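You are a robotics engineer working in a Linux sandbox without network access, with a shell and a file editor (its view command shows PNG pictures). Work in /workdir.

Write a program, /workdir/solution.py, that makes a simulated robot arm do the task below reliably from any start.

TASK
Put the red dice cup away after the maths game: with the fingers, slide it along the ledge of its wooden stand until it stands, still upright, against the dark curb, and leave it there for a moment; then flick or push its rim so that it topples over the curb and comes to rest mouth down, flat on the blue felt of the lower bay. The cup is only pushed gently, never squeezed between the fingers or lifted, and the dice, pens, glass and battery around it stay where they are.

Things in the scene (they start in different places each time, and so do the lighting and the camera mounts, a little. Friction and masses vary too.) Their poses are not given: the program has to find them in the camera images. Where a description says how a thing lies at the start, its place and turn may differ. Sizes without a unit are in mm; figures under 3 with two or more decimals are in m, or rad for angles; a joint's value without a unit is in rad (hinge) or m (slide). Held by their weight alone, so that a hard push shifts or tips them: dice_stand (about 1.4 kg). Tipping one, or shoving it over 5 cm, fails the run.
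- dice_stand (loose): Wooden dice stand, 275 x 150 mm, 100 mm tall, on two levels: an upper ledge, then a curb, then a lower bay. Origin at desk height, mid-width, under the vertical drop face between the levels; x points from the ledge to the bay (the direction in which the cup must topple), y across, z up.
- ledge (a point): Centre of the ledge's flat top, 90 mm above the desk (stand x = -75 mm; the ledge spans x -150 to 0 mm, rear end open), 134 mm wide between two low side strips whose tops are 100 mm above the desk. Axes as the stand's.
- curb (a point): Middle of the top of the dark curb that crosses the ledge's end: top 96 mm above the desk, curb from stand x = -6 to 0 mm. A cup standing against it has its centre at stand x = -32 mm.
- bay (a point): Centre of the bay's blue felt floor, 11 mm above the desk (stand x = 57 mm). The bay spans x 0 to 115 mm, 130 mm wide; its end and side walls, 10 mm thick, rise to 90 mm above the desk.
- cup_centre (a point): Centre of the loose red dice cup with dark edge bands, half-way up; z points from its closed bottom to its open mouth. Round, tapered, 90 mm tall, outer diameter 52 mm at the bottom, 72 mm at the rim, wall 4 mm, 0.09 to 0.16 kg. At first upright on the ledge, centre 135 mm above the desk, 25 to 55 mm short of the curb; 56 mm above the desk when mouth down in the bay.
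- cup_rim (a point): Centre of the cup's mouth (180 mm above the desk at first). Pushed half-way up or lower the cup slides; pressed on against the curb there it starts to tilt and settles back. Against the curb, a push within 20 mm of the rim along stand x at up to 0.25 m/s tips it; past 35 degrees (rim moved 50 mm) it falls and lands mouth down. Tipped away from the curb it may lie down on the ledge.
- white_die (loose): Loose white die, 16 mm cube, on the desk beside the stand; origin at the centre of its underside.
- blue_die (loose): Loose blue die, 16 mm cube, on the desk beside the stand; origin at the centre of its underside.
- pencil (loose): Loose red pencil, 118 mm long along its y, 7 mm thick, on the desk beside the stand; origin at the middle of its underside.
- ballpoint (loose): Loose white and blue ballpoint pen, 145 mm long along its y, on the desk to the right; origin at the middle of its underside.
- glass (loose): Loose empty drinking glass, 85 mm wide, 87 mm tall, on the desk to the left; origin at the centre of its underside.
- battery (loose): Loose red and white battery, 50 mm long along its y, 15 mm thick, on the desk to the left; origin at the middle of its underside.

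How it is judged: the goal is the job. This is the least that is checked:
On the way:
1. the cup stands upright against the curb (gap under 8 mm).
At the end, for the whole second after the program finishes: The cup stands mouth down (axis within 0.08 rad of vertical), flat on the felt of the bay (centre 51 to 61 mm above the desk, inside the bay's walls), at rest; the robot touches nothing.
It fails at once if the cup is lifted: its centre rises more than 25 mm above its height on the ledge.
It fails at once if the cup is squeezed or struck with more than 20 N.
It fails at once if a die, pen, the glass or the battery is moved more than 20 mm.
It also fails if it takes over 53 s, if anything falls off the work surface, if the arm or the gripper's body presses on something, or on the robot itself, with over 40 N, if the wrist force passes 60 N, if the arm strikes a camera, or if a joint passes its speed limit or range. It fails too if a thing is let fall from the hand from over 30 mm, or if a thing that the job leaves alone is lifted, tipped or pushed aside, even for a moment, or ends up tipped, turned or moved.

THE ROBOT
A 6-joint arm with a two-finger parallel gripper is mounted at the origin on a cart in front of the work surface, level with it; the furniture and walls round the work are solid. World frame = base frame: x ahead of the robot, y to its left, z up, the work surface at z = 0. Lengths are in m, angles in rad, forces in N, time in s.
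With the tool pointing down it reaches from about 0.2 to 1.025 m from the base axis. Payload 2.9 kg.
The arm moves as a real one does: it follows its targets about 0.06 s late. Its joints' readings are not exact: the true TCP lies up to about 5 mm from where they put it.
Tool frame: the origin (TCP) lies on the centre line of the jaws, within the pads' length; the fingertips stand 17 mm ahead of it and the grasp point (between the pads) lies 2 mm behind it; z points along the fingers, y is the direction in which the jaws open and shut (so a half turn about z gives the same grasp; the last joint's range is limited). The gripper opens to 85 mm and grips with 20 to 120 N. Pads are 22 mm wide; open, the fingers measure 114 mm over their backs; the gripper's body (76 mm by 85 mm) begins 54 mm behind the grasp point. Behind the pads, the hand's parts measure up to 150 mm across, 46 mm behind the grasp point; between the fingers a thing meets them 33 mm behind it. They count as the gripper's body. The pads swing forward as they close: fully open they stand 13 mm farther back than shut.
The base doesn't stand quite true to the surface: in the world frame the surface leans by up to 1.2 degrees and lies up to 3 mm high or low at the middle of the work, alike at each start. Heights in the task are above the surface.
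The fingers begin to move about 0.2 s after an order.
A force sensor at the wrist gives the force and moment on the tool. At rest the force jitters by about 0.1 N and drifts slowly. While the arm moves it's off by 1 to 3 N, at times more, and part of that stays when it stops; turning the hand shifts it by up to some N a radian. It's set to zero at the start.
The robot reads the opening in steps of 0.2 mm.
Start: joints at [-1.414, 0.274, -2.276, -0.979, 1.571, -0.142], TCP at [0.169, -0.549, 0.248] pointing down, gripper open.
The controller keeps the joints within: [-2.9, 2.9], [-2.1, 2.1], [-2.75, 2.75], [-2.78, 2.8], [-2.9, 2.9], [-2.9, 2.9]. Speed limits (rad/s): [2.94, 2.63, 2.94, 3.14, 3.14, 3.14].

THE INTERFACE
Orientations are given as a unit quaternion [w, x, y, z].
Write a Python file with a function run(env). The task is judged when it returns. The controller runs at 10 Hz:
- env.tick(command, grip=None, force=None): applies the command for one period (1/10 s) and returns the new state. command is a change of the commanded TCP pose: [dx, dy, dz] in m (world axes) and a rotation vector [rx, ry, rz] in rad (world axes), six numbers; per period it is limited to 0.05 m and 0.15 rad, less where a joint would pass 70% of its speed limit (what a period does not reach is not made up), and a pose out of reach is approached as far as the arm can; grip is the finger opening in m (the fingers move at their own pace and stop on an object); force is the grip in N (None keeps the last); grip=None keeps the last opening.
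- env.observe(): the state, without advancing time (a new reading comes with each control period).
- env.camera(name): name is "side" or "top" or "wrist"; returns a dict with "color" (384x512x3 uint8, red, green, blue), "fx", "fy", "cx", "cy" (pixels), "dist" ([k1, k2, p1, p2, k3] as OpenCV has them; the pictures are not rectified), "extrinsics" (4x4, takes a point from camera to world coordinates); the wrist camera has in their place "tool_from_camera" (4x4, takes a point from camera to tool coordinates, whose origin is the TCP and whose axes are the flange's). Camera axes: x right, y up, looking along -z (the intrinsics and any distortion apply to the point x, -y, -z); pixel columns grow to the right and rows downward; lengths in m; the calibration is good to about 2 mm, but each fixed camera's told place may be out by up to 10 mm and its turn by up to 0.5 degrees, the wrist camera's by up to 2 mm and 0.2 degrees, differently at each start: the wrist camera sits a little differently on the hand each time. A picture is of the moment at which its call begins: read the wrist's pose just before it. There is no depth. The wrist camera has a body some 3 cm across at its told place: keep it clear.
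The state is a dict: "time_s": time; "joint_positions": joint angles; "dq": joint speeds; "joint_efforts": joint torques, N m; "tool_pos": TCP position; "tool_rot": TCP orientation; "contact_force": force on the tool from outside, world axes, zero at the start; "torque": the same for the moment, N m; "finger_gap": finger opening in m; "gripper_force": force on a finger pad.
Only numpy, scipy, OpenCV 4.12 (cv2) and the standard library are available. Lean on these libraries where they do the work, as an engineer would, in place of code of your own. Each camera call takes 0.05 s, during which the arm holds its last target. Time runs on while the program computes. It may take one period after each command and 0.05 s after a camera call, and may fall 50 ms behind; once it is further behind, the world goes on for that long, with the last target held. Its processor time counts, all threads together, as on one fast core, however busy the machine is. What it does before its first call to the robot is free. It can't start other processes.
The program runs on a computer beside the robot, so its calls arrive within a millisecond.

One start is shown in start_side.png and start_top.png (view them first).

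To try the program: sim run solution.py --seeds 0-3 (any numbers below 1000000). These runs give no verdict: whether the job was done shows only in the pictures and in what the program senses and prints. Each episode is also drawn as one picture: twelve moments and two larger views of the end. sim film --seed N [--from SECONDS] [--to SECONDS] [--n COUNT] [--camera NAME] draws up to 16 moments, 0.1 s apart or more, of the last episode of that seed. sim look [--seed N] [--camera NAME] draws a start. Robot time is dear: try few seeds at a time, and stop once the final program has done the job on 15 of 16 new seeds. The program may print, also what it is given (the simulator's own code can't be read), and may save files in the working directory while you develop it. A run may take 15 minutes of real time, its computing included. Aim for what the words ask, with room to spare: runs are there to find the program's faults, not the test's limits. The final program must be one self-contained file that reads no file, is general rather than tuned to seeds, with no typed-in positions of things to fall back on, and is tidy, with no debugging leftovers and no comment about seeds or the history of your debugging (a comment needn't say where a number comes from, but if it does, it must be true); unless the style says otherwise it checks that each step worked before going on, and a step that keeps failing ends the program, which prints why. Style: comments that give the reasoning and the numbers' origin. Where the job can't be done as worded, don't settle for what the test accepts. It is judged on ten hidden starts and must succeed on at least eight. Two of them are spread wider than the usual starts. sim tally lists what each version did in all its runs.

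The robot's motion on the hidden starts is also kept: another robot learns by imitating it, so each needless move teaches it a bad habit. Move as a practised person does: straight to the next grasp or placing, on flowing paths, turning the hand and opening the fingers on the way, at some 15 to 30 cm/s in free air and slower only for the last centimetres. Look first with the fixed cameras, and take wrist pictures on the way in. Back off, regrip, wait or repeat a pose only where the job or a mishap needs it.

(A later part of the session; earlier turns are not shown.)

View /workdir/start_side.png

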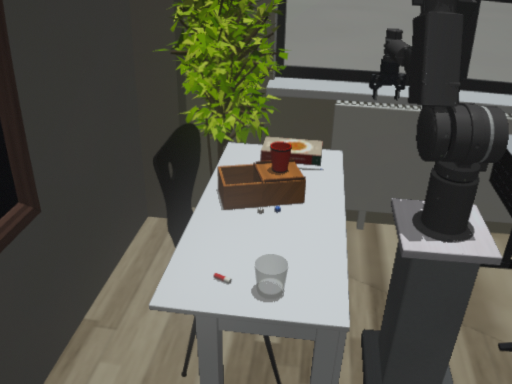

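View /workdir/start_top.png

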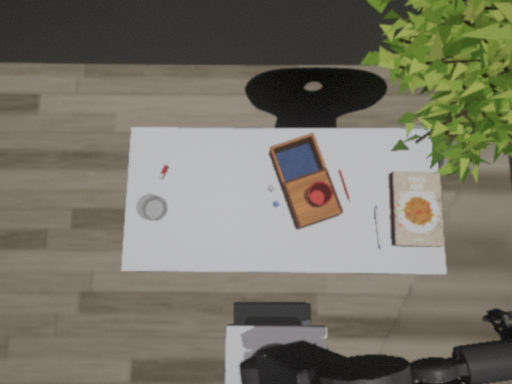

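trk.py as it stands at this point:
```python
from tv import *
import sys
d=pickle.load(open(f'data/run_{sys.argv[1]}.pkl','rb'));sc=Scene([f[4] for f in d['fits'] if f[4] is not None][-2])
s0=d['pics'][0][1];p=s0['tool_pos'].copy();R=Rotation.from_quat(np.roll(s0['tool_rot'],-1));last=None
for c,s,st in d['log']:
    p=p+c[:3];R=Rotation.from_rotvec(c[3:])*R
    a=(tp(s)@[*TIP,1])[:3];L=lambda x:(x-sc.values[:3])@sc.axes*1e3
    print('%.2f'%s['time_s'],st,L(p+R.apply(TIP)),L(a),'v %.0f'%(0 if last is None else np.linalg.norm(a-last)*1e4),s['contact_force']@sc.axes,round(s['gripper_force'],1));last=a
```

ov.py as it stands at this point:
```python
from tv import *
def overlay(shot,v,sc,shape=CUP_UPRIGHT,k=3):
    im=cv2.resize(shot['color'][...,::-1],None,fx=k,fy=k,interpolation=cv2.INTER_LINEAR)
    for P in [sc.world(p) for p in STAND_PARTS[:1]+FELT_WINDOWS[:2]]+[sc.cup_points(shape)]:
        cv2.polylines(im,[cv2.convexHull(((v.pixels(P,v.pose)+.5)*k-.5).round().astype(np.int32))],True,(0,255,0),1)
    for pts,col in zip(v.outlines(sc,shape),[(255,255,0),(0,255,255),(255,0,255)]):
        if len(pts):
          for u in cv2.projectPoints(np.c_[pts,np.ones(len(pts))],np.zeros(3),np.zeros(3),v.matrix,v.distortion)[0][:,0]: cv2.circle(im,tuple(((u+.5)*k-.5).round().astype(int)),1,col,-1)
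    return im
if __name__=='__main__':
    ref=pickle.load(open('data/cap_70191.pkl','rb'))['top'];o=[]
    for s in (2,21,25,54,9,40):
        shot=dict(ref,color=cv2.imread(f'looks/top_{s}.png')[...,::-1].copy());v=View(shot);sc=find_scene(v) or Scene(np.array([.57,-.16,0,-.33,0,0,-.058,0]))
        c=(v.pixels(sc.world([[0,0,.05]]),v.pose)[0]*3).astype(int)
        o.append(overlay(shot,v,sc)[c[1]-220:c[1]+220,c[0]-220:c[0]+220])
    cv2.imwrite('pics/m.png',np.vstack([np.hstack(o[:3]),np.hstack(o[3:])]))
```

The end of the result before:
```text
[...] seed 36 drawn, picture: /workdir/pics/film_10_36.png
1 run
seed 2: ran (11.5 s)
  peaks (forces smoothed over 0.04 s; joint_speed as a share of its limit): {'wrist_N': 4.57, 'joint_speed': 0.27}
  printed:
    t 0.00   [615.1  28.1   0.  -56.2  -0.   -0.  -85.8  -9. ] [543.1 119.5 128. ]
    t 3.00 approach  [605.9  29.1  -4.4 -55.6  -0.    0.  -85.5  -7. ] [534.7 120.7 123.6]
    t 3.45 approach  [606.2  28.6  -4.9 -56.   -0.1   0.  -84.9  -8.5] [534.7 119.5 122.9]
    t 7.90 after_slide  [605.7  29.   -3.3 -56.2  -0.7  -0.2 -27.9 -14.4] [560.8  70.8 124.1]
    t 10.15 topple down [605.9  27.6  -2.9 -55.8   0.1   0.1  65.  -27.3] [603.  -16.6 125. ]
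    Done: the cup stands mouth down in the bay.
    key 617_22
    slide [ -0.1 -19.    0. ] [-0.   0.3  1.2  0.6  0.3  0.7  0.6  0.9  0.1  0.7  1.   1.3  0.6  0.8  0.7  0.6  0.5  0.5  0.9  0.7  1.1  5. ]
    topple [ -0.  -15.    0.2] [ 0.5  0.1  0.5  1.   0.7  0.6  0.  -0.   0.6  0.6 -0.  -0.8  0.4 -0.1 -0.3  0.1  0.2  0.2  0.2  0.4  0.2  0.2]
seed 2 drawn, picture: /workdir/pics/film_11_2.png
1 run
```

```bash
cd /workdir; cat > ovr.py <<'E'
from ov import *
import sys
rows=[]
for key in sys.argv[1:]:
    d=pickle.load(open(f'data/run_{key}.pkl','rb'));o=[]
    for i,g,sp,down,r in d['fits'][-3:]:
        n,s,c=d['pics'][i];v=View(c,tp(s));o.append(overlay(c,v,Scene(g if r is None else r),CUP_DOWN if down else CUP_UPRIGHT,2)[:600,200:850])
    rows.append(np.hstack(o))
cv2.imwrite('pics/m.png',np.vstack(rows))
E
python3 ovr.py 617_22 592_-162 499_-115; f=$(sim film --seed 2 --from 8.1 --to 9.6 --n 16 --camera wrist| grep -o '/work.*png'); cp $f pics/b.png; python3 trk.py 499_-115 | grep -E " slide|topple" | head -24;  python3 trk.py 617_22 | grep -E "slide|topple" | sed -n 14,52p
```

View /workdir/pics/m.png

View /workdir/pics/b.png

```text
3.70 slide [-101.9   -1.9  127.6] [-108.1    0.6  127.9] v 53 [0.2 1.2 0.6] 0.0
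3.80 slide [-97.1  -1.9 127.5] [-100.8   -1.2  128.7] v 76 [0.1 0.8 0.3] 0.0
3.90 slide [-92.3  -2.  127.5] [-94.7  -2.2 129.1] v 62 [-0.4  0.9  0.4] 0.3
4.00 slide [-87.5  -2.  127.5] [-90.   -2.1 128.6] v 47 [-0.4  0.6  1.2] 0.3
4.10 slide [-82.6  -2.  127.5] [-85.4  -2.1 128.1] v 47 [-0.7  0.8  1.4] 0.3
4.20 slide [-77.8  -2.1 127.5] [-80.4  -2.2 128. ] v 50 [-0.3  1.   1.1] 0.3
4.30 slide [-73.   -2.1 127.5] [-75.5  -2.3 128. ] v 50 [-0.7  1.2  0.9] 0.3
4.40 slide [-68.2  -2.2 127.4] [-70.6  -2.4 127.9] v 49 [0.  1.4 0.9] 0.3
4.50 slide [-63.4  -2.2 127.4] [-65.8  -2.5 127.9] v 48 [0.2 1.6 0.7] 0.3
4.60 slide [-61.   -2.2 127.4] [-61.7  -2.6 127.8] v 41 [-0.3  1.1  0.8] 0.3
4.70 slide [-60.3  -2.2 127.4] [-60.3  -2.5 127.6] v 14 [-4.5  1.1  3.8] 2.4
6.75 topple [-77.7  -2.8 167.6] [-79.9  -3.3 169. ] v 34 [-0.3  0.6 -0.1] 0.0
6.85 topple [-71.1  -4.7 168.3] [-76.1  -4.2 170.5] v 42 [-0.8  0.8 -0.3] 0.0
6.95 topple [-62.8  -6.5 170.8] [-67.8  -5.7 171.8] v 85 [-4.8  1.2  5.5] 2.8
7.05 topple [-56.4  -6.5 175.3] [-58.8  -7.3 174.2] v 95 [-1.5  0.6  1.2] 1.3
7.15 topple [-48.   -6.5 180. ] [-52.2  -7.9 177.7] v 75 [-2.9  0.3  3.1] 2.0
7.25 topple [-39.2  -6.5 183.9] [-43.9  -7.8 182.6] v 96 [-0.1  0.2 -0.8] 0.1
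7.35 topple [-30.   -6.5 186.8] [-33.9  -7.8 187.8] v 112 [-0.4  0.7  0.2] 0.1
7.45 topple [-20.6  -6.5 188.8] [-24.6  -7.7 190.1] v 96 [0.5 0.9 0.3] 0.3
7.55 topple [-11.   -6.5 189.8] [-15.5  -7.7 190.7] v 91 [0.2 0.5 0.4] 0.2
7.65 topple [ -1.4  -6.5 189.9] [ -6.2  -7.7 190.6] v 93 [-0.6  0.7  0.6] 0.2
7.75 topple [  8.1  -6.5 189.8] [  3.2  -7.2 190.1] v 95 [-0.3  0.4  0.4] 0.0
7.85 topple [ 16.2  -6.5 191.5] [ 11.9  -7.1 190. ] v 87 [-0.1  1.  -0.3] 0.0
7.95 topple [ 24.6  -6.5 196.3] [ 19.4  -6.9 192.2] v 79 [ 0.2  0.7 -1.1] 0.0
5.60 slide [-61.1  -8.9 127. ] [-60.5  -9.1 127.4] v 17 [-0.8  0.2  0.5] 0.2
5.70 slide [-60.4  -8.9 127. ] [-60.3  -9.1 127.4] v 2 [-0.7  0.1  0.6] 0.2
5.80 slide [-59.7  -8.9 127. ] [-60.   -9.2 127.5] v 3 [-0.6  0.2  0.5] 0.2
5.90 slide [-59.   -8.9 127. ] [-59.3  -9.1 127.7] v 7 [-0.5 -0.   0.1] 0.2
6.00 slide [-58.3  -8.9 127. ] [-58.4  -8.7 128. ] v 11 [-0.5  0.1 -0.1] 0.1
6.10 slide [-57.6  -8.9 127. ] [-57.7  -8.8 127.8] v 8 [-0.9  0.2  0.4] 0.2
6.20 slide [-57.   -8.9 127. ] [-57.   -9.  127.2] v 8 [-0.7  0.4  0.4] 0.2
6.30 slide [-56.3  -8.9 127. ] [-56.4  -9.1 127.2] v 7 [-1.1  0.3  0.6] 0.6
6.40 slide [-55.6  -8.8 127. ] [-55.9  -8.9 127.3] v 5 [-4.9 -0.   2.6] 2.3
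6.50 after_slide [-56.8  -8.9 127. ] [-55.7  -8.8 127.4] v 3 [-3.7 -0.   1.7] 1.7
6.60 after_slide [-59.   -8.9 127.1] [-55.7  -8.8 127.4] v 0 [-3.8 -0.1  1.7] 1.7
6.70 after_slide [-63.2  -8.9 127.4] [-57.1  -8.1 127.4] v 16 [ 0.3  0.3 -0.3] 0.0
6.80 after_slide [-69.   -8.9 128.2] [-62.5  -7.1 126.9] v 55 [ 0.4  1.3 -0.1] 0.0
6.90 after_slide [-75.   -8.9 130. ] [-70.5  -8.6 125.8] v 82 [-0.1 -0.2 -0.1] 0.0
7.00 after_slide [-78.8  -9.  132.4] [-77.   -9.4 128.5] v 71 [ 0.   0.3 -0. ] 0.0
7.10 after_slide [-80.8  -9.  135.4] [-80.2  -8.9 133.1] v 57 [-0.4  0.1  0.3] 0.0
7.20 after_slide [-81.4  -9.  139.3] [-80.8  -8.9 137.6] v 45 [ 0.  -0.1  0.1] 0.0
7.30 after_slide [-82.   -9.  144.7] [-81.4  -9.1 142.1] v 45 [0.3 0.2 0.2] 0.0
7.40 after_slide [-82.6  -9.  151.5] [-83.8  -8.6 147.5] v 59 [-0.5  0.  -0.4] 0.0
7.50 after_slide [-83.3  -9.  157.9] [-84.8  -8.3 155.1] v 77 [0.  0.4 0. ] 0.0
7.60 after_slide [-83.3  -9.  162.7] [-85.1  -8.2 162.4] v 73 [0.2 0.3 0.9] 0.0
7.70 after_slide [-82.5  -9.  165.8] [-84.8  -8.7 166.6] v 43 [-0.3  0.3  0.2] 0.0
7.80 after_slide [-81.1  -9.  167.1] [-83.3 -10.1 167.9] v 24 [-0.4 -0.   0.5] 0.0
7.90 after_slide [-80.2  -9.  167.2] [-81.7 -11.3 167.3] v 22 [-0.  -0.5  0. ] 0.0
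8.05 topple [-77.8  -9.8 167.4] [-79.7 -10.8 167.8] v 21 [-0.5  0.4  0.4] 0.0
8.15 topple [-70.7 -11.9 168. ] [-75.6 -11.5 168.1] v 41 [-0.1  0.1  0.3] 0.0
8.25 topple [-62.3 -14.  169.9] [-67.3 -13.5 169.6] v 86 [-0.5  0.4  0.3] 0.0
8.35 topple [-58.2 -14.4 173.3] [-59.5 -15.5 170.4] v 81 [-1.  -0.1  0.6] 0.5
8.45 topple [-51.1 -14.4 178.4] [-54.7 -15.8 172.4] v 52 [-0.7  0.2  0.2] 0.5
8.55 topple [-42.1 -14.4 182.7] [-47.2 -15.1 178.5] v 97 [-0.6  0.7 -0.5] 0.1
8.65 topple [-32.7 -14.4 186.1] [-37.3 -14.1 185.5] v 121 [-0.   0.2  0.4] 0.1
8.75 topple [-23.  -14.4 188.4] [-27.4 -14.1 189.1] v 105 [ 0.   0.6 -0.3] 0.1
8.85 topple [-13.1 -14.4 189.7] [-17.6 -14.3 190.7] v 99 [-0.6 -0.3  0.6] 0.1
8.95 topple [ -3.1 -14.4 189.9] [ -7.5 -14.1 193.2] v 104 [-0.7 -0.4 -0.4] 0.0
9.05 topple [  6.8 -14.4 189.8] [  2.8 -13.6 195.7] v 106 [ 0.  -0.1  0.8] 0.0
9.15 topple [ 15.3 -14.4 191.1] [ 12.1 -13.9 194.6] v 93 [ 0.8  0.1 -0.3] 0.0
9.25 topple [ 24.  -14.4 195.9] [ 19.8 -14.8 193.3] v 79 [-0.5  0.6 -0.2] 0.0
9.35 topple [ 30.  -14.4 200.2] [ 26.9 -15.6 193.1] v 71 [0.1 0.7 0.1] 0.0
9.45 topple [ 32.  -14.4 201.8] [ 31.8 -15.1 197.6] v 67 [0.3 0.3 0.5] 0.0
```

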